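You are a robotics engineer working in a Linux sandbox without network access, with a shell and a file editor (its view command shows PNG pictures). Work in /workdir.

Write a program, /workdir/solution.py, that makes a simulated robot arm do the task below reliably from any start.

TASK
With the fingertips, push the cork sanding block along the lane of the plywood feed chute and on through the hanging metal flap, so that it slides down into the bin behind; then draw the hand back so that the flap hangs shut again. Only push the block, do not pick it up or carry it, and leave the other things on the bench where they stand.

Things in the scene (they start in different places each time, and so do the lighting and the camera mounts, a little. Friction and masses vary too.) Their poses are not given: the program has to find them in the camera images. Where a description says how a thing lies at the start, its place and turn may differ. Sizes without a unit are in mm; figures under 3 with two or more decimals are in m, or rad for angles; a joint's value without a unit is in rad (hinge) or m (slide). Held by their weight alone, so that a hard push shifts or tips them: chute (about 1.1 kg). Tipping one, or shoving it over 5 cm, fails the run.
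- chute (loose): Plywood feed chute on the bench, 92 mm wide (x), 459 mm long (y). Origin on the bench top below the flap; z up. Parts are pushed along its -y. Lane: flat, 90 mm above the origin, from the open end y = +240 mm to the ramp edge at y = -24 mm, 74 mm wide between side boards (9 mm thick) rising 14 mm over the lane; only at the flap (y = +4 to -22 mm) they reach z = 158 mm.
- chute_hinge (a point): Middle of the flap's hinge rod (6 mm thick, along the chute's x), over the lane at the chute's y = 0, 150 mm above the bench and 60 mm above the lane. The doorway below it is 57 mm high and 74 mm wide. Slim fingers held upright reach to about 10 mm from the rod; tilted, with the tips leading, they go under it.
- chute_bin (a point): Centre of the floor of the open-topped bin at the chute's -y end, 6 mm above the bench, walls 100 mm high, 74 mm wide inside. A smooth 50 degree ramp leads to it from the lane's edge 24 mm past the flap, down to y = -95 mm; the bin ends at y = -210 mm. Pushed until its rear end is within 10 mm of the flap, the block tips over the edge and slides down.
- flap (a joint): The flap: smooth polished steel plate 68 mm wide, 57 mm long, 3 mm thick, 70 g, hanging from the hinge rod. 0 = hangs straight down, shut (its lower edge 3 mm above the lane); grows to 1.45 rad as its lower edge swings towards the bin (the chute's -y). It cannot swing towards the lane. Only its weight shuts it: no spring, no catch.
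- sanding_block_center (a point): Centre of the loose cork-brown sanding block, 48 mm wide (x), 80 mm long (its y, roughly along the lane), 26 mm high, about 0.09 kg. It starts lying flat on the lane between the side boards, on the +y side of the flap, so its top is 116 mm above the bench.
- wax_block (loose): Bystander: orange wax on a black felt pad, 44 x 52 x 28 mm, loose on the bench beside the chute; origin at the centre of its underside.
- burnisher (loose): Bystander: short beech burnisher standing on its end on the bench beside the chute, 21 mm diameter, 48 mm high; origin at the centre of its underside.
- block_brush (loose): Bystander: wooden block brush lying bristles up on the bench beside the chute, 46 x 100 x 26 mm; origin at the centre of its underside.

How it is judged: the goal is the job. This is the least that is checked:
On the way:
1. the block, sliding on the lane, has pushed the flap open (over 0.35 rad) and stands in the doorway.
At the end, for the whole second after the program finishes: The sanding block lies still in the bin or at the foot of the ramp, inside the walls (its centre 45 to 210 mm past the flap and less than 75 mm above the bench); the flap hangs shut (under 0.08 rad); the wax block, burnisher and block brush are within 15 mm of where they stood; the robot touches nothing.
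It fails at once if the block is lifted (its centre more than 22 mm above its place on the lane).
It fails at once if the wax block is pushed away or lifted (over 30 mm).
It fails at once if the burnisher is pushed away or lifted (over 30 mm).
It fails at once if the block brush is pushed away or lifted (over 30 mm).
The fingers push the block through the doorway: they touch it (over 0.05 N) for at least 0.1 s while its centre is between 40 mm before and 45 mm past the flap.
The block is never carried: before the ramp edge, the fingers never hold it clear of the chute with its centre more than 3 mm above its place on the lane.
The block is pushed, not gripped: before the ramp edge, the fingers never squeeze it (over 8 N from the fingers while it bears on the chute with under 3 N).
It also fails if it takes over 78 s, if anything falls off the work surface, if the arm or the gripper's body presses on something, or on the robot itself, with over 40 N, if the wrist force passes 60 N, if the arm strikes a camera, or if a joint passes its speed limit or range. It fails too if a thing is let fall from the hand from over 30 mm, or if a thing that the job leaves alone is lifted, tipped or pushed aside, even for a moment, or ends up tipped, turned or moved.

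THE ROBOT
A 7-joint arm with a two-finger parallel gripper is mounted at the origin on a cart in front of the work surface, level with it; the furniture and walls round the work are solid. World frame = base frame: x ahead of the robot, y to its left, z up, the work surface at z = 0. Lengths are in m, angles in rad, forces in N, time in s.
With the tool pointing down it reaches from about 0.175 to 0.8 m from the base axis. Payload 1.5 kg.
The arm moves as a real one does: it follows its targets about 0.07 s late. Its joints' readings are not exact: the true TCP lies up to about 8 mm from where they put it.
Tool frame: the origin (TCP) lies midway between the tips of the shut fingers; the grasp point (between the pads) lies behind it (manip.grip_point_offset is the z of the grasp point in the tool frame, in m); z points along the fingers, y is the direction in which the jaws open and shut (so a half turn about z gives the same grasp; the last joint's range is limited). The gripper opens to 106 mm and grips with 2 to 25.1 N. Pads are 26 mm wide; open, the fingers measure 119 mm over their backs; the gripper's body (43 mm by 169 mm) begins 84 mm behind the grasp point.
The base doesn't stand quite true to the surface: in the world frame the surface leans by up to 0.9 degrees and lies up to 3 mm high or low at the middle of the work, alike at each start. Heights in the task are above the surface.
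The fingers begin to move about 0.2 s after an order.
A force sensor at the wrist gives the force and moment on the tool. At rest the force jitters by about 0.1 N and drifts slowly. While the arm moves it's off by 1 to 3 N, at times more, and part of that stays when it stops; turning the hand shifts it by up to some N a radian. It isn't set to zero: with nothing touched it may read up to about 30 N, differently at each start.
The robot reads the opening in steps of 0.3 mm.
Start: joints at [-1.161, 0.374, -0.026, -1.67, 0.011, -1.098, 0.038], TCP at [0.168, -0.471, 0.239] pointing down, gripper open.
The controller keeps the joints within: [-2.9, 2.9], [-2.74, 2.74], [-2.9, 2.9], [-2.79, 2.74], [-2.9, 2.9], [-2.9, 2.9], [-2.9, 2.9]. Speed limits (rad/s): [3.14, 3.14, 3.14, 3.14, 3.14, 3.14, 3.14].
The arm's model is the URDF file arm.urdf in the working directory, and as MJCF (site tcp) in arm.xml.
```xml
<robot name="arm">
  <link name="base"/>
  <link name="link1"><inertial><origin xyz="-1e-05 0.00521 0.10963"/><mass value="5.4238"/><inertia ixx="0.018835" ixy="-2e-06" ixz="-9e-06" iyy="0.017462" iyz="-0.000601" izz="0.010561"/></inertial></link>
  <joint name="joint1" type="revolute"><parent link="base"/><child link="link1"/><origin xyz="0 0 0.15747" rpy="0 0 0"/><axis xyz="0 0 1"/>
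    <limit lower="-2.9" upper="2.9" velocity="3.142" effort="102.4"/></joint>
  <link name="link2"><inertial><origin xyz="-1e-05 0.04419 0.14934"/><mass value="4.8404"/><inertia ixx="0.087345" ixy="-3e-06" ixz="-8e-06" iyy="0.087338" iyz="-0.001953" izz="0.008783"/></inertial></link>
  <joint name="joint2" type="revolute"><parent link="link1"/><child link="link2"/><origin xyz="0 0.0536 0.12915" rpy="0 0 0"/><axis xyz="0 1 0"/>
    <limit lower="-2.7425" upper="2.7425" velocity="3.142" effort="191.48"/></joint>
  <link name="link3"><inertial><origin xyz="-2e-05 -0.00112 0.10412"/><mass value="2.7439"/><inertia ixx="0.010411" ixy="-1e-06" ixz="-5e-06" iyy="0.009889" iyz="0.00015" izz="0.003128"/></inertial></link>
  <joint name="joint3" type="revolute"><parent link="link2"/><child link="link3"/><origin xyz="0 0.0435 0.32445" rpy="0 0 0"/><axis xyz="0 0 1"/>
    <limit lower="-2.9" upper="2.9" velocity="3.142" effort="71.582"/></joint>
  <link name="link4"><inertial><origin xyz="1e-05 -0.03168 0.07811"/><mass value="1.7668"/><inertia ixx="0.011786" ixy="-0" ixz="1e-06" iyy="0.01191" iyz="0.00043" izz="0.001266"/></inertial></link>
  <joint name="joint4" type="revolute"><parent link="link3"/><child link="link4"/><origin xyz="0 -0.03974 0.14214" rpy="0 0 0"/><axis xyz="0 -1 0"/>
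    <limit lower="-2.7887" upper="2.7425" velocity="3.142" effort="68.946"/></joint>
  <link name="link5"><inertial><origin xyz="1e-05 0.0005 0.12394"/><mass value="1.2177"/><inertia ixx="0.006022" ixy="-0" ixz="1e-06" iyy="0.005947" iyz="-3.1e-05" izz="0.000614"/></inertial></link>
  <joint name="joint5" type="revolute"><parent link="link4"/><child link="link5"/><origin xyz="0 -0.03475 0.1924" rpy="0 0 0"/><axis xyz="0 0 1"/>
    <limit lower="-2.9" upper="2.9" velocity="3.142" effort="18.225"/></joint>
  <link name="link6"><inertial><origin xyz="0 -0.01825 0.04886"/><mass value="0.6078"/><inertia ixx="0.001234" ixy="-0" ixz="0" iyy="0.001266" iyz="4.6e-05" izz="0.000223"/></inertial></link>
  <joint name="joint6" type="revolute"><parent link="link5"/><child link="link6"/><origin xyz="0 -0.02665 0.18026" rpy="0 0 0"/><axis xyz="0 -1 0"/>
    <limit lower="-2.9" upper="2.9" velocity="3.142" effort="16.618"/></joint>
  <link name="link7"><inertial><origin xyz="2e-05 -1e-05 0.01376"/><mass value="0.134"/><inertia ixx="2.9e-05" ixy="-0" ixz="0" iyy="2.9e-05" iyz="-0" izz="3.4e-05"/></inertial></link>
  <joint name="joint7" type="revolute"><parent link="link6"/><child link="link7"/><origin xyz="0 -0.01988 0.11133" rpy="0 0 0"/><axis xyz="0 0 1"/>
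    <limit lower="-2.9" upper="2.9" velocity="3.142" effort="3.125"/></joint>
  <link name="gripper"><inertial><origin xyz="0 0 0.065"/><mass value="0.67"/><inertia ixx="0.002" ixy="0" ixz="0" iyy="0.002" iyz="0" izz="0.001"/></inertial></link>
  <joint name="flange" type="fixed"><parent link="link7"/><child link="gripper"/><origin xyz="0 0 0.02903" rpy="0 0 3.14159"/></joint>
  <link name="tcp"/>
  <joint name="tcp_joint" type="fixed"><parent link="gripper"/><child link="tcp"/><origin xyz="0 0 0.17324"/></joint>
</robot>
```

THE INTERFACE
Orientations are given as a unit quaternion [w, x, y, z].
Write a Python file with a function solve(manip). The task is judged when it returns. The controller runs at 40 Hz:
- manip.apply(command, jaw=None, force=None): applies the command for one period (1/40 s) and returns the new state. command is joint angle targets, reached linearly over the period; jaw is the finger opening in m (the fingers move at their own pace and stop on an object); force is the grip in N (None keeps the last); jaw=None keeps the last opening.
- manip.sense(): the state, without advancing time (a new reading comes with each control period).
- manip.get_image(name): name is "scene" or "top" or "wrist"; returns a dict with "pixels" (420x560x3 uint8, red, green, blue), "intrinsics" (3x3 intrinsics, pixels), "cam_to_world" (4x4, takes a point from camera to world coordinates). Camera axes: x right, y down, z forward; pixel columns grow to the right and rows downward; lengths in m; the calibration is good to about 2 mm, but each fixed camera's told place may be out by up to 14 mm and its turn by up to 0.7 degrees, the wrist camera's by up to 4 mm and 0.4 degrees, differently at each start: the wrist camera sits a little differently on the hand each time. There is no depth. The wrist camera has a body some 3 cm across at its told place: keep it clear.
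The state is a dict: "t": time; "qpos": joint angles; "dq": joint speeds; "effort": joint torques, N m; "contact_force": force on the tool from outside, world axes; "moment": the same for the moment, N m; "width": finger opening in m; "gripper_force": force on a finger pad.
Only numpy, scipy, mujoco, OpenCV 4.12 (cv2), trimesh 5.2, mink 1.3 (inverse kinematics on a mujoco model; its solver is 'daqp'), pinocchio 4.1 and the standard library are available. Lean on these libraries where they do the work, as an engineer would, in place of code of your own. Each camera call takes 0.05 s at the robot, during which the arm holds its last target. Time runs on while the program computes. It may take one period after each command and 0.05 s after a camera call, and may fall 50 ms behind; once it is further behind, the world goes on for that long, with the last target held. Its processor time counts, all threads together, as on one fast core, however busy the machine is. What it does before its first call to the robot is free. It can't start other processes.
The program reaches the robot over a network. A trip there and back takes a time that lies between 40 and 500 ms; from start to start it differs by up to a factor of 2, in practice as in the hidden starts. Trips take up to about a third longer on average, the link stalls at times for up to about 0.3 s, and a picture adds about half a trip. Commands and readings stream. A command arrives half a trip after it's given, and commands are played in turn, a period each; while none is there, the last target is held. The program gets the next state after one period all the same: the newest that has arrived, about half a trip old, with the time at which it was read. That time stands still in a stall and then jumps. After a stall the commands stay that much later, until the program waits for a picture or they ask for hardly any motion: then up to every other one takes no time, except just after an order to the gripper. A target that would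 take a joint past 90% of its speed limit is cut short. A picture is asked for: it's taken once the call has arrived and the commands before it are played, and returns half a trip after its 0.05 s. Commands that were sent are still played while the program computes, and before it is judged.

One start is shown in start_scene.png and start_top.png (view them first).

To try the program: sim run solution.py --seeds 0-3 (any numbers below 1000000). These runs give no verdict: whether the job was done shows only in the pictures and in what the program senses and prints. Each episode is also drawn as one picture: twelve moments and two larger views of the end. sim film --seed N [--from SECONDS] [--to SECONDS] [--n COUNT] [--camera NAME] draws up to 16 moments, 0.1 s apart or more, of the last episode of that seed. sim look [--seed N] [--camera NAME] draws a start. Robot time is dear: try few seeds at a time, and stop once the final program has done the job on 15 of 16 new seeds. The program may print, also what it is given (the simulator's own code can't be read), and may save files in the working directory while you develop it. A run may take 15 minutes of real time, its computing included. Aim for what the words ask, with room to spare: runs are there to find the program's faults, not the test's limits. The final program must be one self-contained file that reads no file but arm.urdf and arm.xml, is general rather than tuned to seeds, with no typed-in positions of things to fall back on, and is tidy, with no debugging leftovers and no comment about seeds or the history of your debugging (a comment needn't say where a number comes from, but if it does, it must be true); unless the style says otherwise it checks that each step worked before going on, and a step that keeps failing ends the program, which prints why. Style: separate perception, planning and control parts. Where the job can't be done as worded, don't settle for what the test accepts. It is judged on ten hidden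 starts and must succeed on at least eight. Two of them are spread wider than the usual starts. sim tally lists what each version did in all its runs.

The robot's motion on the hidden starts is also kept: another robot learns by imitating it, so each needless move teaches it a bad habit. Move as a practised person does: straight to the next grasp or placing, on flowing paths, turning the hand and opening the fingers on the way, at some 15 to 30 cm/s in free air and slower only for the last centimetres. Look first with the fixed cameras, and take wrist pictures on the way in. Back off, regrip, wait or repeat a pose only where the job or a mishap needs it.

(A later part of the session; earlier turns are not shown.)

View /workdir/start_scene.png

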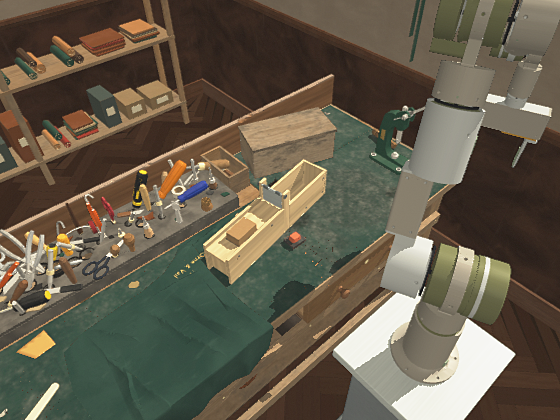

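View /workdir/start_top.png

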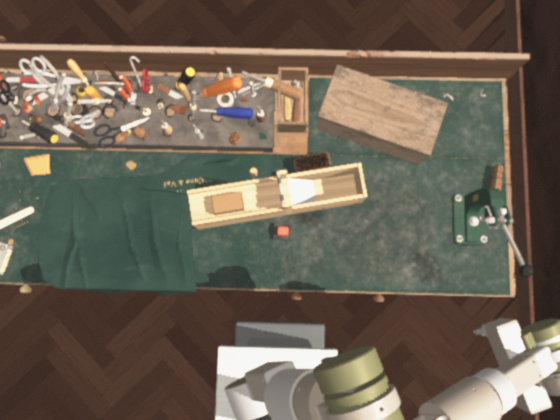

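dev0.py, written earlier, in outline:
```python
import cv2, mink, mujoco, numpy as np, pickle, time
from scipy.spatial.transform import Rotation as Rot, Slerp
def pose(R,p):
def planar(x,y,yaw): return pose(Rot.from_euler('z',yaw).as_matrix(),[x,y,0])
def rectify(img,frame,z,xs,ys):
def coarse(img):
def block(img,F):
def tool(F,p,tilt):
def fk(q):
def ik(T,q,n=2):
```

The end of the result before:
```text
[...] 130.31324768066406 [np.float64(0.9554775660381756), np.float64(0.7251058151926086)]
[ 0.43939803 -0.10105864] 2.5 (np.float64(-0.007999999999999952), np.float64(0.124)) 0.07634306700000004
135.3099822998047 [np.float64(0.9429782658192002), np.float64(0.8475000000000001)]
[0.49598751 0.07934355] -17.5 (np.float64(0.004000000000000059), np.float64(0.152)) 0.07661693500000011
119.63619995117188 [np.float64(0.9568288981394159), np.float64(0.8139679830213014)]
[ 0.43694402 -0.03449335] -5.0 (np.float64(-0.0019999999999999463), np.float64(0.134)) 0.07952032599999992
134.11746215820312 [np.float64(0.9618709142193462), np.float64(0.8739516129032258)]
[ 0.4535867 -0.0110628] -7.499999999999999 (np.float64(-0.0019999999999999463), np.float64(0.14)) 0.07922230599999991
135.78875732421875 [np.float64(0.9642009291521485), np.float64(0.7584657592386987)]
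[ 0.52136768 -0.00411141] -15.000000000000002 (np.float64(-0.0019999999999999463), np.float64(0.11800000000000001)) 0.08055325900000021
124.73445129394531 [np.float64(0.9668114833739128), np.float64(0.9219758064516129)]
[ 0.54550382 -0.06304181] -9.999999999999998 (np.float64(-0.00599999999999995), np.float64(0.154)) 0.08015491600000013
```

```bash
cd /workdir; sim run dev0.py --seeds 0-3; cat > m3.py <<'E'
import cv2,numpy as np,pickle,glob
D=[pickle.load(open(f,'rb')) for f in sorted(glob.glob('data/hover_*'))][-4:]
T=[cv2.resize(e['h1']['pixels'][...,::-1],None,fx=1.6,fy=1.6,interpolation=cv2.INTER_CUBIC) for e in D]
cv2.imwrite('pics/m_w.png',np.vstack([np.hstack(T[i:i+2]) for i in range(0,4,2)]))
E
python m3.py
```

View /workdir/pics/m_w.png

```text
seed 0: ran (9.24 s)
  peaks (forces smoothed over 0.04 s; joint_speed as a share of its limit): {'wrist_N': 1.1, 'joint_speed': 0.55}
  printed:
    135.3099822998047 [np.float64(0.9429782658192002), np.float64(0.8475000000000001)]
    [0.49598751 0.07934355] -17.5 (np.float64(0.004000000000000059), np.float64(0.152)) 0.09985286900000001
    [ 0.69   1.119 -0.025 -0.694 -0.367 -1.912  2.529] [ 0.0002  0.      0.0001 -0.      0.0001  0.      0.0001] [-3.52560116e-08 -9.82843314e-08 -3.11547890e-09] [-6.84161871e-05  1.27717360e-04 -4.20780998e-05]
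seed 1: ran (11.12 s)
  peaks (forces smoothed over 0.04 s; joint_speed as a share of its limit): {'wrist_N': 2.54, 'joint_speed': 0.62}
  printed:
    136.96484375 [np.float64(0.9263214249826516), np.float64(0.7529364910821922)]
    [0.49918722 0.18348261] 15.000000000000002 (np.float64(-0.007999999999999952), np.float64(0.122)) 0.09626683999999996
    [ 0.991  0.867 -0.025 -1.237 -0.491 -1.539  2.423] [ 0.0001  0.0003 -0.0001  0.     -0.      0.      0.    ] [ 4.12929148e-08 -4.06952738e-08  1.58537289e-08] [ 5.73180352e-06 -1.88149312e-05 -1.16105715e-04]
seed 2: ran (9.16 s)
  peaks (forces smoothed over 0.04 s; joint_speed as a share of its limit): {'wrist_N': 1.78, 'joint_speed': 0.48}
  printed:
    118.0998764038086 [np.float64(0.9067814862945908), np.float64(0.8485601447573725)]
    [ 0.54352823 -0.05663674] -15.000000000000002 (np.float64(-0.003999999999999948), np.float64(0.14)) 0.07593430400000001
    [ 0.514  0.965 -0.025 -1.03  -0.468 -1.656  2.411] [0.0001 0.0001 0.     0.     0.     0.     0.0001] [-2.68393596e-09 -5.77406211e-08  1.03831228e-08] [-1.27162658e-05  7.92119973e-05 -3.64012728e-05]
seed 3: ran (10.31 s)
  peaks (forces smoothed over 0.04 s; joint_speed as a share of its limit): {'wrist_N': 0.82, 'joint_speed': 0.5}
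  printed:
    130.31324768066406 [np.float64(0.9554775660381756), np.float64(0.7251058151926086)]
    [ 0.43939803 -0.10105864] 2.5 (np.float64(-0.007999999999999952), np.float64(0.124)) 0.10260929700000004
    [ 0.649  0.561 -0.025 -1.86  -0.595 -1.216  2.507] [-0.0001 -0.0001 -0.0001 -0.0001  0.     -0.      0.0001] [ 5.51940196e-08 -3.14929957e-08  3.89262349e-08] [-3.11355507e-05 -1.15331116e-04  2.29911928e-05]
seed 0 drawn, picture: /workdir/pics/film_12_0.png
seed 1 drawn, picture: /workdir/pics/film_12_1.png
seed 2 drawn, picture: /workdir/pics/film_12_2.png
seed 3 drawn, picture: /workdir/pics/film_12_3.png
4 run
```

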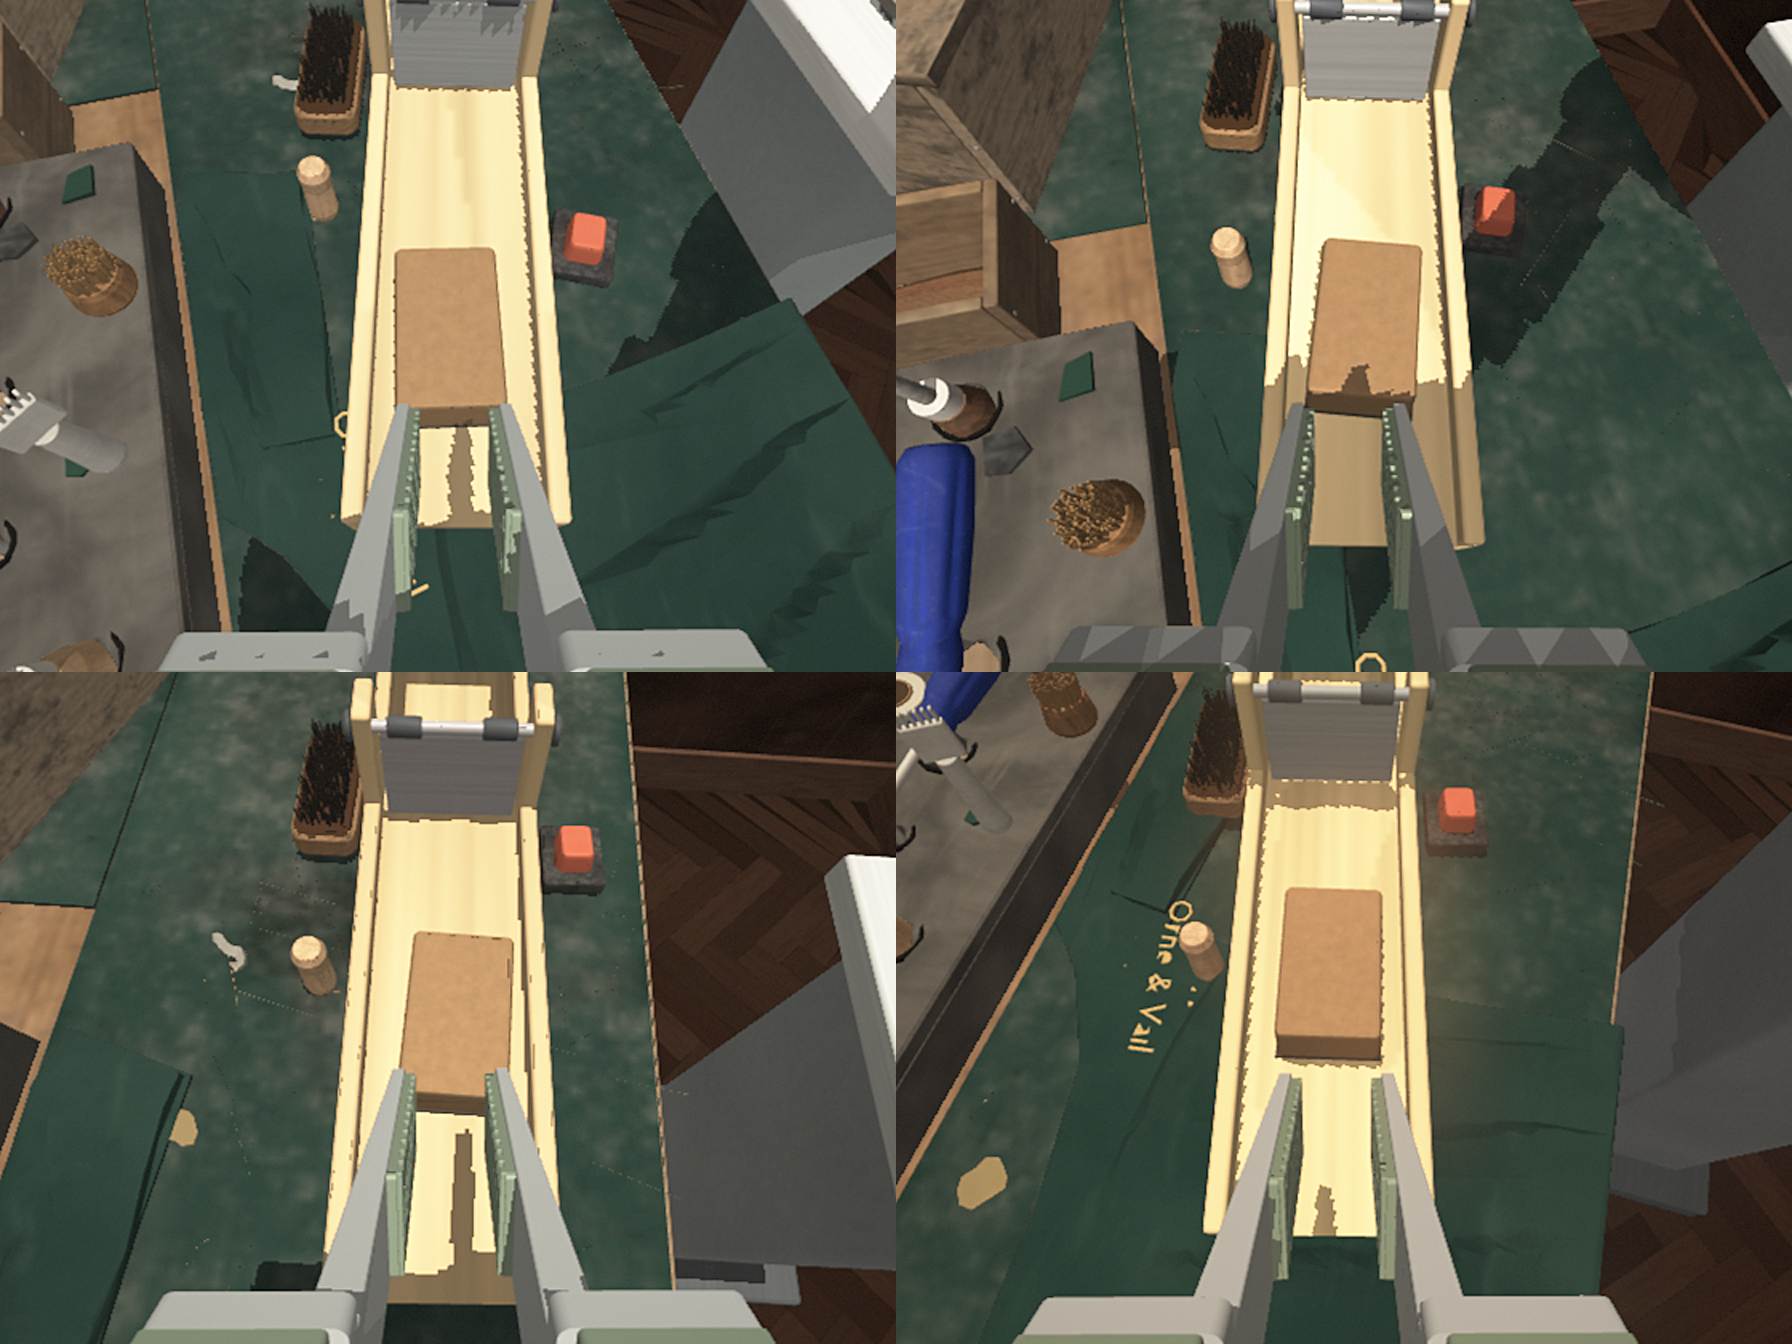

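View /workdir/pics/film_12_0.png

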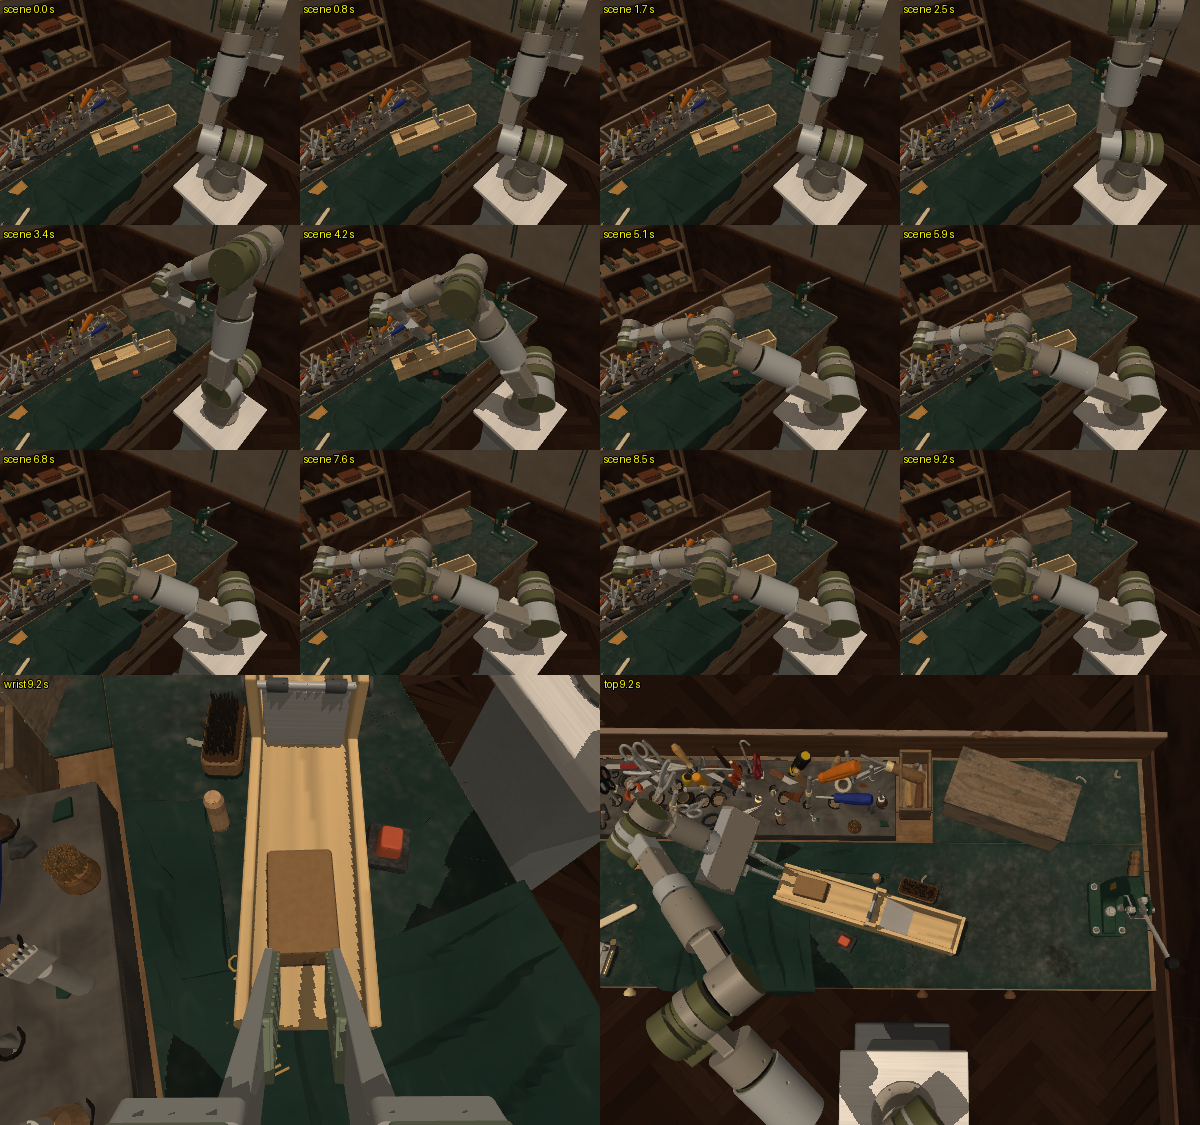

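```bash
cd /workdir; cat > m4.py <<'E'
import cv2,numpy as np,pickle,glob
from dev0 import *
D=[pickle.load(open(f,'rb')) for f in sorted(glob.glob('data/start_*'))]
H=[pickle.load(open(f,'rb')) for f in sorted(glob.glob('data/hover_*'))]
e=D[2];K=e['wrist']['intrinsics'];print(K)
Tc=np.linalg.inv(fk(e['state']['qpos']))@e['wrist']['cam_to_world']
for h in H:
    print((np.linalg.inv(fk(h['s2']['qpos']))@h['h2']['cam_to_world'])[:3].round(4).tolist(), h['s2']['width'])
    print('h1-h2',(np.linalg.inv(h['h2']['cam_to_world'])@h['h1']['cam_to_world'])[:3,3].round(5), np.abs(h['h1']['pixels'].astype(int)-h['h2']['pixels']).mean(), h['h1'].keys())
L=H[0]['log'];print([(round(s['t'],2),round(s['width'],3)) for q,s in L[:80:4]])
print(np.array([np.r_[s['t'],s['contact_force']] for q,s in L[::10]]).round(2))
im=cv2.resize(e['wrist']['pixels'][230:420,370:560,::-1],None,fx=6,fy=6,interpolation=cv2.INTER_NEAREST)
def pr(p):
    c=np.linalg.inv(Tc)@np.r_[np.array(p)/1000,1];u=K@c[:3];u=u[:2]/u[2];return tuple(((u-[370,230]+.5)*6).astype(int))
for x in (13,-13):
    for y in (53,59.5):
        cv2.line(im,pr([x,y,0]),pr([x,y,-60]),(0,0,255))
for z in (0,-20,-40):
    for y in (53,59.5): cv2.line(im,pr([13,y,z]),pr([-13,y,z]),(255,0,0))
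cv2.imwrite('pics/m_w.png',im)
E
python m4.py
```

View /workdir/pics/m_w.png

```text
[[361.85195793   0.         280.91725784]
 [  0.         361.85195793 205.83931414]
 [  0.           0.           1.        ]]
[[0.0001, -0.9591, -0.2829, 0.0762], [1.0, 0.0003, -0.0006, 0.0005], [0.0007, -0.2829, 0.9591, -0.1528]] 0.020149999999999998
h1-h2 [0.00083 0.00205 0.00393] 8.326828231292517 dict_keys(['pixels', 'intrinsics', 'cam_to_world'])
[[0.0001, -0.9591, -0.2829, 0.0762], [1.0, 0.0003, -0.0006, 0.0005], [0.0007, -0.2829, 0.9591, -0.1528]] 0.020149999999999998
h1-h2 [0.00048 0.00078 0.00136] 6.7423667800453515 dict_keys(['pixels', 'intrinsics', 'cam_to_world'])
[[0.0001, -0.9591, -0.2829, 0.0762], [1.0, 0.0003, -0.0006, 0.0005], [0.0007, -0.2829, 0.9591, -0.1528]] 0.020149999999999998
h1-h2 [ 0.00018 -0.0001   0.00018] 2.725592403628118 dict_keys(['pixels', 'intrinsics', 'cam_to_world'])
[[0.0001, -0.9591, -0.2829, 0.0762], [1.0, 0.0003, -0.0006, 0.0005], [0.0007, -0.2829, 0.9591, -0.1528]] 0.020149999999999998
h1-h2 [0.00068 0.00066 0.00105] 6.291170634920635 dict_keys(['pixels', 'intrinsics', 'cam_to_world'])
[(1.36, 0.106), (1.45, 0.106), (1.54, 0.106), (1.63, 0.106), (1.74, 0.106), (1.85, 0.104), (1.95, 0.087), (2.05, 0.065), (2.15, 0.043), (2.25, 0.024), (2.33, 0.021), (2.45, 0.02), (2.55, 0.02), (2.66, 0.02), (2.75, 0.02), (2.84, 0.02), (2.92, 0.02), (3.06, 0.02), (3.16, 0.02), (3.25, 0.02)]
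[[  1.36   8.52  16.56 -27.93]
 [  1.61   8.58  16.66 -27.86]
 [  1.85   8.73  16.25 -27.92]
 [  2.08   8.13  16.37 -27.93]
 [  2.33   8.63  17.25 -27.95]
 [  2.6    8.13  15.87 -28.14]
 [  2.84   8.79  16.5  -27.86]
 [  3.1    9.25  17.48 -27.65]
 [  3.36   8.63  15.68 -28.42]
 [  3.6    8.07  16.66 -29.09]
 [  3.85   9.45  16.44 -27.94]
 [  4.09   8.97  16.17 -27.96]
 [  4.36   8.72  16.5  -28.78]
 [  4.61   9.04  16.81 -28.2 ]
 [  4.85   8.99  16.03 -28.61]
 [  5.62   8.77  16.33 -28.38]
 [  5.86   8.95  16.38 -28.37]
 [  6.1    8.93  16.5  -28.35]]
```

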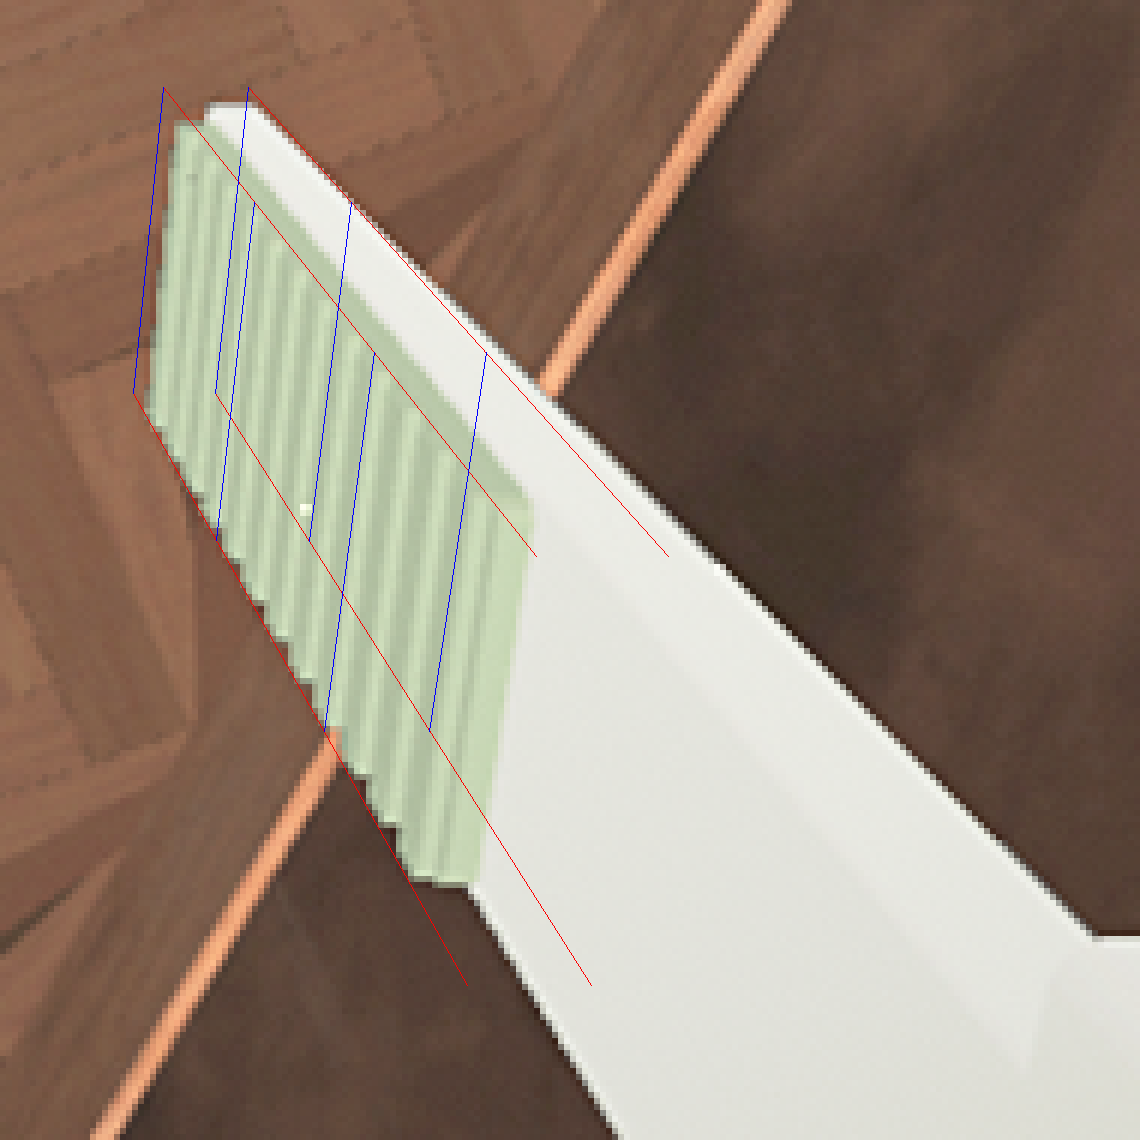

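```bash
cd /workdir; cat > solution.py <<'E'
"""Push the sanding block along the feed chute, through the flap and into the bin.

The top camera finds the chute and the block roughly.  The hand flies to a spot above
the lane behind the block, where one wrist picture fixes both relative to the fingers.
The tilted fingertips then drop in behind the block, push it under the hinge rod and
draw back, and a last look checks the bin and the flap.

Lengths are in m.  Poses are 4x4 matrices.  The chute frame has its origin on the bench
below the flap, z up, and the block travels along its -y.
"""
from dataclasses import dataclass

import cv2
import mink
import mujoco
import numpy as np
from scipy.ndimage import gaussian_filter1d, map_coordinates
from scipy.optimize import least_squares
from scipy.spatial.transform import Rotation, Slerp

PERIOD = 1 / 40

# Chute and block
CHUTE_HALF_WIDTH = 0.046
LANE_HALF_WIDTH = 0.037
LANE_END_Y = 0.240
BIN_END_Y = -0.219
LANE_Z = 0.090
BOARD_Z = 0.104
FLAP_HALF_WIDTH = 0.034
FLAP_FACE_Y = 0.0015
FLAP_EDGE_Z = 0.093
BLOCK_WIDTH, BLOCK_LENGTH, BLOCK_HEIGHT = 0.048, 0.080, 0.026

# Fingers
PAD_HALF_WIDTH = 0.013
FINGER_THICKNESS = 0.0065
PUSH_OPENING = 0.018  # two fingertips a little apart keep the block square to the lane


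class StepFailed(Exception):
    """A step did not do what it should; the message says why."""


def make_pose(rotation, position):
    pose = np.eye(4)
    pose[:3, :3] = rotation
    pose[:3, 3] = position
    return pose


def planar_pose(x, y, yaw):
    c, s = np.cos(yaw), np.sin(yaw)
    return make_pose([[c, -s, 0], [s, c, 0], [0, 0, 1]], [x, y, 0])


def transform(pose, points):
    return np.asarray(points) @ pose[:3, :3].T + pose[:3, 3]


# ----------------------------------------------------------------------------- perception

@dataclass
class View:
    """A picture with the camera that took it."""
    pixels: np.ndarray
    intrinsics: np.ndarray
    cam_to_world: np.ndarray

    def project(self, frame, points):
        """Pixel positions of points given in a frame."""
        rays = transform(np.linalg.inv(self.cam_to_world) @ frame, points) @ self.intrinsics.T
        return rays[:, :2] / rays[:, 2:]

    def rectify(self, image, frame, z, xs, ys):
        """The image resampled on the grid xs (columns), ys (rows) of a level plane of a frame."""
        camera = self.intrinsics @ (np.linalg.inv(self.cam_to_world) @ frame)[:3]
        grid = np.array([[xs[1] - xs[0], 0, xs[0]], [0, ys[1] - ys[0], ys[0]], [0, 0, z], [0, 0, 1]])
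        return cv2.warpPerspective(image, camera @ grid, (len(xs), len(ys)),
                                   flags=cv2.INTER_LINEAR | cv2.WARP_INVERSE_MAP)

    def channels(self):
        return cv2.split(self.pixels.astype(np.float32))

    def woodiness(self):
        """High on plywood and cork, lit or shaded; low on steel, fingers and the green bench."""
        red, _, blue = self.channels()
        return red - blue

    def corkiness(self):
        """Higher on the brown cork than on the yellower plywood."""
        red, green, _ = self.channels()
        return (red - green) / (red + 20)


@dataclass
class Outline:
    """Points along the straight edges of a model, with each edge's direction and number."""
    points: np.ndarray
    tangents: np.ndarray
    edge: np.ndarray

    @classmethod
    def of(cls, edges):
        """Sample (start, end, count) edges, each running with the bright side on its right in the picture."""
        points = [np.linspace(start, end, count) for start, end, count in edges]
        tangents = [np.tile(np.subtract(end, start) / np.linalg.norm(np.subtract(end, start)), (count, 1))
                    for start, end, count in edges]
        numbers = [np.full(count, i) for i, (_, _, count) in enumerate(edges)]
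        return cls(np.vstack(points), np.vstack(tangents), np.concatenate(numbers))


def find_edges(view, image, frame, outline, reach, min_step, hidden=None):
    """Search across a projected outline for the strongest dark-to-bright step within reach (pixels).

    Returns the pixels found, the search directions, and which points found an edge.
    """
    pixels = view.project(frame, outline.points)
    along = view.project(frame, outline.points + 1e-3 * outline.tangents) - pixels
    normals = np.c_[-along[:, 1], along[:, 0]] / np.linalg.norm(along, axis=1, keepdims=True)
    offsets = np.arange(-reach - 2, reach + 2.25, 0.5)
    samples = pixels[:, None] + offsets[:, None] * normals[:, None]
    where = [samples[..., 1], samples[..., 0]]
    profiles = map_coordinates(image, where, order=1, mode="nearest")
    steps = 5 * gaussian_filter1d(profiles, 2.0, axis=1, order=1)
    if hidden is not None:
        steps[map_coordinates(hidden, where, order=0, cval=1) > 0] = 0
    peak = 4 + np.argmax(steps[:, 4:-4], axis=1)
    before, at, after = (steps[np.arange(len(peak)), peak + k] for k in (-1, 0, 1))
    found = (at > min_step) & (at >= np.maximum(before, after)) & (np.minimum(before, after) > 0)
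    shift = offsets[peak] + 0.25 * (after - before) / np.maximum(2 * at - before - after, 1e-6)
    return pixels + shift[:, None] * normals, normals, found


def fit_outline(view, image, guess, outline, sigma, reaches, min_step, hidden=None):
    """Move a frame so that its outline lies on the picture's edges.

    sigma is how far the guess is trusted: three shifts, then three turns, in its own axes.
    Returns the frame and which outline points lie on an edge.
    """
    def moved(x):
        x = x * sigma
        return guess @ make_pose(Rotation.from_rotvec(x[3:]).as_matrix(), x[:3])

    x = np.zeros(6)
    for reach in reaches:
        targets, normals, found = find_edges(view, image, moved(x), outline, reach, min_step, hidden)

        def misses(x):
            return np.sum((view.project(moved(x), outline.points) - targets) * normals, axis=1)

        x = least_squares(lambda x: np.r_[misses(x)[found], x], x, loss="cauchy",
                          f_scale=max(0.7, reach / 10), max_nfev=12, xtol=1e-3).x
    return moved(x), found & (np.abs(misses(x)) < 1.5)


def finger_outline(opening):
    """Silhouette of the open fingers as the wrist camera sees them, in the tool frame."""
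    edges = []
    for start, end, count in FINGER_EDGES:
        start, end = (np.add(p, [0, opening / 2, 0]) for p in (start, end))
        edges += [(start, end, count), (end * [1, -1, 1], start * [1, -1, 1], count)]
    return Outline.of(edges)


# One finger's edges as measured in wrist pictures; y counts from the face of its pad.
FINGER_EDGES = (
    ((0.013, 0.0065, -0.003), (0.013, 0.0135, -0.070), 20),   # back
    ((-0.011, 0.0, -0.001), (0.010, 0.0, -0.001), 12),        # end of the pad
    ((-0.013, 0.0, -0.045), (-0.013, 0.0, -0.004), 14),       # far side of the pad
    ((0.013, 0.0037, 0.0), (0.013, 0.0057, 0.0), 4),          # tip
)


def calibrate_wrist(view, tool, opening):
    """Correction to the wrist camera's told pose (in camera axes), from where it sees the fingers."""
    _, _, blue = view.channels()
    outline = finger_outline(opening)
    seen_tool, on_edge = fit_outline(view, blue, tool, outline, np.r_[[0.003] * 3, [0.003] * 3],
                                     (14, 5, 3), min_step=12)
    if on_edge.mean() < 0.45 or np.linalg.norm((seen_tool - tool)[:3, 3]) > 0.008:
        print("The fingers are not clear in the wrist picture; using the camera's told pose.")
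        return np.eye(4)
    told = view.cam_to_world
    return np.linalg.inv(told) @ tool @ np.linalg.inv(seen_tool) @ told


def finger_mask(view, tool, opening):
    """The pixels of a wrist picture that the fingers cover, with a margin."""
    mask = np.zeros(view.pixels.shape[:2], np.uint8)
    for side in (1, -1):
        corners = [(x, side * (opening / 2 + y), z)
                   for z, thickness in ((0.0, FINGER_THICKNESS), (-0.095, 2.5 * FINGER_THICKNESS))
                   for x in (PAD_HALF_WIDTH, -PAD_HALF_WIDTH) for y in (0.0, thickness)]
        cv2.fillConvexPoly(mask, cv2.convexHull(view.project(tool, corners).astype(np.int32)), 1)
    return cv2.dilate(mask, np.ones((9, 9), np.uint8))


def box_contrast(image, inner, outer):
    """At each pixel: the mean over a centred box, less the mean over the rim of a larger box."""
    inside, whole = (cv2.boxFilter(image, -1, size, normalize=False) for size in (inner, outer))
    return inside / np.prod(inner) - (whole - inside) / (np.prod(outer) - np.prod(inner))


def find_block(view, chute, y_range=(0.0, 0.22), top_z=LANE_Z + BLOCK_HEIGHT):
    """The most block-like patch of cork in a stretch of the chute: (contrast, pose in the chute frame)."""
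    step = 0.002
    xs = np.arange(-0.06, 0.06, step)
    ys = np.arange(y_range[0] - 0.06, y_range[1] + 0.06, step)
    cork = view.corkiness()
    size = round(BLOCK_WIDTH / step) - 1, round(BLOCK_LENGTH / step) - 1
    contrast = box_contrast(view.rectify(cork, chute, top_z, xs, ys), size, (size[0] + 6, size[1] + 10))
    allowed = np.outer((ys >= y_range[0]) & (ys <= y_range[1]), np.abs(xs) < LANE_HALF_WIDTH - 0.02)
    _, best, _, (i, j) = cv2.minMaxLoc(contrast, allowed.astype(np.uint8))
    return best, np.array([xs[i], ys[j]])


def find_chute(view):
    """Rough pose of the chute from above: a bright bar whose lane carries the block."""
    step = 0.005
    grid = np.arange(-0.6, 0.6, step)
    red, _, blue = view.channels()
    size = round(2 * CHUTE_HALF_WIDTH / step) | 1, round((LANE_END_Y - BIN_END_Y) / step) - 1
    best, middle = -np.inf, None
    for yaw in np.radians(np.arange(-90, 90, 3)):
        frame = planar_pose(0.45, 0, yaw)  # the search is centred on the arm's workspace
        plan = view.rectify(red, frame, BOARD_Z, grid, grid)
        _, contrast, _, (i, j) = cv2.minMaxLoc(box_contrast(plan, size, (size[0] + 10, size[1] + 10)))
        if contrast > best:
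            best, middle = contrast, frame @ planar_pose(grid[i], grid[j], 0)
    if best < 50:
        raise StepFailed("the top camera does not see the chute")

    w, length = CHUTE_HALF_WIDTH, (LANE_END_Y - BIN_END_Y) / 2
    corners = [(w, length, BOARD_Z), (w, -length, BOARD_Z), (-w, -length, BOARD_Z), (-w, length, BOARD_Z)]
    rim = Outline.of([(corners[i], corners[(i + 1) % 4], (40, 12)[i % 2]) for i in range(4)])
    middle, _ = fit_outline(view, red, middle, rim, np.array([0.01, 0.01, 0, 0, 0, 0.05]), (5, 3), min_step=20)

    def lane_evidence(chute):
        """Cork on the lane and grey on the ramp tell which end is which."""
        ramp = view.rectify(blue / (red + 1), chute, 0.05, np.linspace(-0.02, 0.02, 9), np.linspace(-0.08, -0.04, 9))
        return find_block(view, chute, (0.06, 0.21))[0] + 0.5 * ramp.mean()

    shift = planar_pose(0, -(LANE_END_Y + BIN_END_Y) / 2, 0)
    return max((middle @ planar_pose(0, 0, turn) @ shift for turn in (0, np.pi)), key=lane_evidence)


LANE_OUTLINE = Outline.of([
    ((CHUTE_HALF_WIDTH, 0.235, BOARD_Z), (CHUTE_HALF_WIDTH, 0.012, BOARD_Z), 45),
    ((-CHUTE_HALF_WIDTH, 0.012, BOARD_Z), (-CHUTE_HALF_WIDTH, 0.235, BOARD_Z), 45),
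    ((0.028, FLAP_FACE_Y, FLAP_EDGE_Z), (-0.028, FLAP_FACE_Y, FLAP_EDGE_Z), 20),
    ((-0.034, LANE_END_Y, LANE_Z), (0.034, LANE_END_Y, LANE_Z), 20),
])


def refine_chute(view, guess, hidden):
    """The chute's pose from a wrist picture of its side boards, flap and open end."""
    wood = view.woodiness()
    level, _ = fit_outline(view, wood, guess, LANE_OUTLINE, np.array([0.02, 0.02, 0.002, 0, 0, 0.04]),
                           (50, 20), min_step=20, hidden=hidden)
    chute, on_edge = fit_outline(view, wood, level, LANE_OUTLINE, np.array([0.01, 0.01, 0.01, 0.015, 0.006, 0.02]),
                                 (8, 3), min_step=15, hidden=hidden)
    counts = np.bincount(LANE_OUTLINE.edge, on_edge)
    return chute, counts
E
cat > t1.py <<'E'
from solution import *
import solution as S, pickle,glob,time
from dev0 import fk
np.set_printoptions(precision=2,suppress=True,linewidth=170)
D=[pickle.load(open(f,'rb')) for f in sorted(glob.glob('data/start_*'))]
tiles=[];R=[];C=[]
for e in D:
    v=View(**e['wrist']);tool=fk(e['state']['qpos']);o=finger_outline(e['state']['width']);t=time.process_time()
    b=v.channels()[2]
    T,on=fit_outline(v,b,tool,o,np.r_[[.003]*3,[.003]*3],(14,5,3),12);t=time.process_time()-t
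    d=np.linalg.inv(tool)@T;C.append(d[:3,3]*1e3);print(d[:3,3]*1e3,np.degrees(Rotation.from_matrix(d[:3,:3]).as_rotvec()),np.bincount(o.edge,on),t)
    tg,n,f=find_edges(v,b,T,o,4,12);r=np.sum((tg-v.project(T,o.points))*n,1);r[~f]=np.nan;R.append(r)
    im=cv2.resize(v.pixels[230:420,:,::-1],None,fx=1.7,fy=1.7)
    for p,k in zip(v.project(T,o.points),on): cv2.circle(im,tuple(((p-[0,230]+.5)*1.7).astype(int)),1,(0,255,0) if k else (0,0,255),-1)
    tiles.append(im)
print(np.mean(C,0));R=np.nanmedian(R,0)
for i in range(8): print(i,R[o.edge==i])
cv2.imwrite('pics/m_w.png',np.vstack([np.hstack(tiles[i:i+2]) for i in range(0,8,2)]))
E
python t1.py
```

View /workdir/pics/m_w.png

```text
[-2.14 -2.43 -1.33] [ 0.08  3.9  -0.12] [20. 19. 12. 12.  4.  9.  4.  4.] 0.043780527000000014
[-3.65  1.   -0.45] [-0.07 -0.03  0.16] [ 2.  3. 12. 12. 11. 12.  4.  4.] 0.029944764000000124
[-0.6   0.44 -1.63] [ 0.2   3.52 -0.02] [20. 20. 12. 12.  4.  5.  4.  4.] 0.028551937999999888
[-3.02  1.56 -1.07] [ 0.51  3.65 -0.01] [20. 19. 12. 11.  3.  6.  4.  4.] 0.0351140860000001
[-0.83  1.27 -4.07] [-0.66  2.43 -0.08] [20.  4. 12. 11.  1. 11.  1.  4.] 0.03244054000000007
[1.94 0.53 0.54] [-2.6   0.96 -0.79] [20.  4. 12. 12.  1.  8.  4.  4.] 0.030304539999999935
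[-0.05  0.4   2.1 ] [ 0.26  3.57 -0.04] [20. 15. 12. 11.  3.  4.  4.  4.] 0.025797552
[-0.75 -0.87 -1.46] [-0.02  3.43 -0.06] [20.  5. 12. 12.  4. 10.  4.  4.] 0.03525083699999998
[-1.14  0.24 -0.92]
0 [ 0.46  0.23  0.45  0.41  0.33  0.35  0.41  0.31  0.28  0.3   0.19  0.13  0.07  0.01  0.02 -0.   -0.05 -0.07 -0.13 -0.13]
1 [-0.07 -0.06  0.03  0.09  0.05 -0.02  0.11  0.07  0.11  0.29  0.38  0.43  0.49  0.65 -0.18  0.4   0.47  1.06  1.07  0.96]
2 [ 0.62  0.37  0.32  0.2   0.09  0.13  0.08 -0.02 -0.05 -0.09 -0.13 -0.19]
3 [ 0.19 -0.22 -0.06 -0.07 -0.05 -0.03  0.05  0.06  0.19  0.13  0.21  0.27]
4 [-0.06 -1.16  3.87  3.2   3.49  3.47  2.88  2.17  2.06  2.59  1.69  1.12  0.63  1.29]
5 [0.89 0.09 0.4  1.02 2.21 1.47 1.36 1.44 2.23 2.08 2.76 2.49 1.13 0.21]
6 [-0.57 -0.56 -0.57 -0.24]
7 [ 0.02 -0.36 -0.33 -0.32]
```

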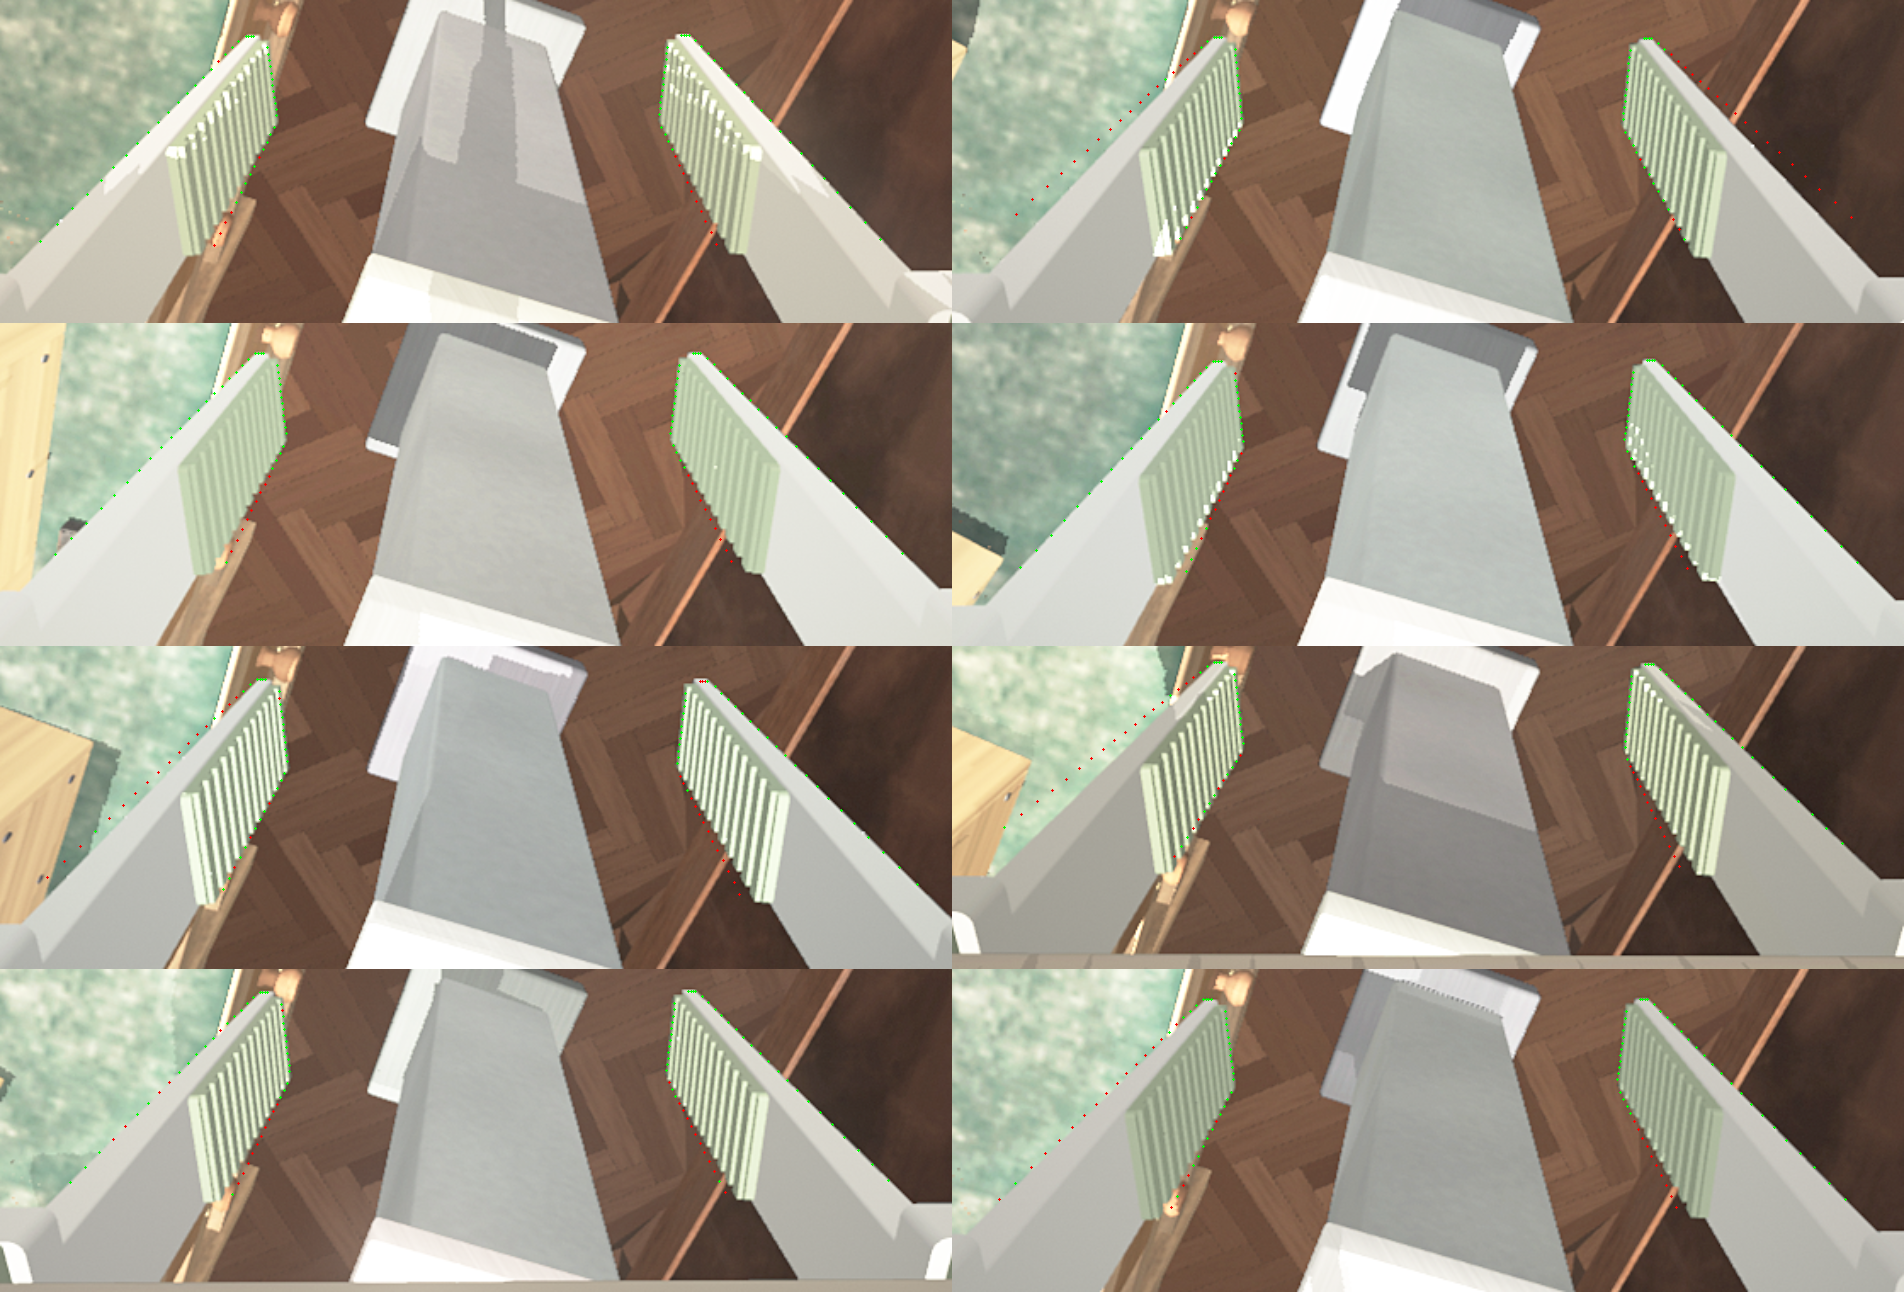

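```bash
cd /workdir; python - <<'E'
s=open('solution.py').read()
old=s[s.index("        x = least_squares(lambda"):s.index("    return moved(x), found")]
new='''        def residuals(x, scale=max(0.7, reach / 10)):
            miss = misses(x)[found]  # Cauchy loss on the edges, plain squares on the prior
            return np.r_[np.sign(miss) * scale * np.sqrt(np.log1p((miss / scale) ** 2)), x]

        x = least_squares(residuals, x, max_nfev=15, xtol=1e-3).x
'''
s=s.replace(old,new).replace("(0.013, 0.0135, -0.070)","(0.013, 0.0105, -0.070)")
open('solution.py','w').write(s)
E
cat > t2.py <<'E'
from solution import *
import solution as S, pickle,glob,time
from dev0 import fk
np.set_printoptions(precision=2,suppress=True,linewidth=170)
D=[pickle.load(open(f,'rb')) for f in sorted(glob.glob('data/start_*'))]
E=[[list(a),list(b),n] for a,b,n in FINGER_EDGES];ax=[1,2,0,0]
for it in range(6):
    S.FINGER_EDGES=E;obs=[]
    for e in D:
        v=View(**e['wrist']);tool=fk(e['state']['qpos']);o=finger_outline(e['state']['width']);b=v.channels()[2]
        T,on=fit_outline(v,b,tool,o,np.r_[[.003]*3,[.002]*3],(14,5,3),12)
        tg,n,f=find_edges(v,b,T,o,5,12);obs.append((v,tool,tg,n,f))
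        d=np.linalg.inv(tool)@T
        if it==5:print(d[:3,3]*1e3,np.degrees(Rotation.from_matrix(d[:3,:3]).as_rotvec()),np.bincount(o.edge,on))
    def model(x):
        F=[[list(a),list(b),n] for a,b,n in E]
        for i in range(4):
            F[i][0][ax[i]]+=x[2*i]*1e-3;F[i][1][ax[i]]+=x[2*i+(i<3)]*1e-3
        return F
    def res(x):
        S.FINGER_EDGES=model(x);o=finger_outline(.10595);r=[];P=x[8:].reshape(-1,6)
        for (v,tool,tg,n,f),p in zip(obs,P):
            T=tool@make_pose(Rotation.from_rotvec(p[3:]*1e-3).as_matrix(),p[:3]*1e-3)
            m=np.sum((v.project(T,o.points)-tg)*n,1)[f];r.append(np.sign(m)*.7*np.sqrt(np.log1p((m/.7)**2)))
        return np.r_[np.concatenate(r),(P/[3,3,3,3,3,3]).ravel(),P.mean(0)*5,x[:8]*.01]
    x=least_squares(res,np.zeros(8+6*len(D))).x;E=model(x)
for a,b,n in E: print(np.array(a)*1e3,np.array(b)*1e3)
E
python t2.py
```

```text
[-1.17 -2.33 -0.4 ] [ 0.12  0.01 -0.09] [20. 19. 12. 12. 14. 11.  4.  4.]
[-2.55  0.96  0.54] [-0.09  0.04  0.09] [20. 19. 12. 11. 11. 13.  4.  4.]
[ 0.53  0.45 -0.88] [ 0.1  -0.03 -0.06] [20. 20. 12. 12. 14. 13.  4.  4.]
[-1.8   1.58 -0.4 ] [ 0.17 -0.02 -0.11] [20. 19. 12. 12. 14. 13.  4.  4.]
[ 0.33  1.56 -3.04] [ 0.09  0.03 -0.07] [20. 19. 12. 12.  8.  9.  4.  4.]
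[3.13 1.28 1.53] [-0.06  0.04  0.06] [20.  7. 12. 11.  9. 10.  4.  4.]
[1.09 0.45 3.08] [ 0.11  0.03 -0.11] [20. 15. 12. 10. 10. 10.  4.  4.]
[ 0.19 -0.67 -0.5 ] [ 0.09 -0.01 -0.1 ] [20.  9. 12. 12. 14. 11.  4.  4.]
[13.    4.65 -3.  ] [ 13.     7.83 -70.  ]
[-11.     0.    -1.87] [10.    0.   -1.98]
[-13.67   0.   -45.  ] [-13.84   0.    -4.  ]
[11.47  3.7   0.  ] [11.47  5.7   0.  ]
```

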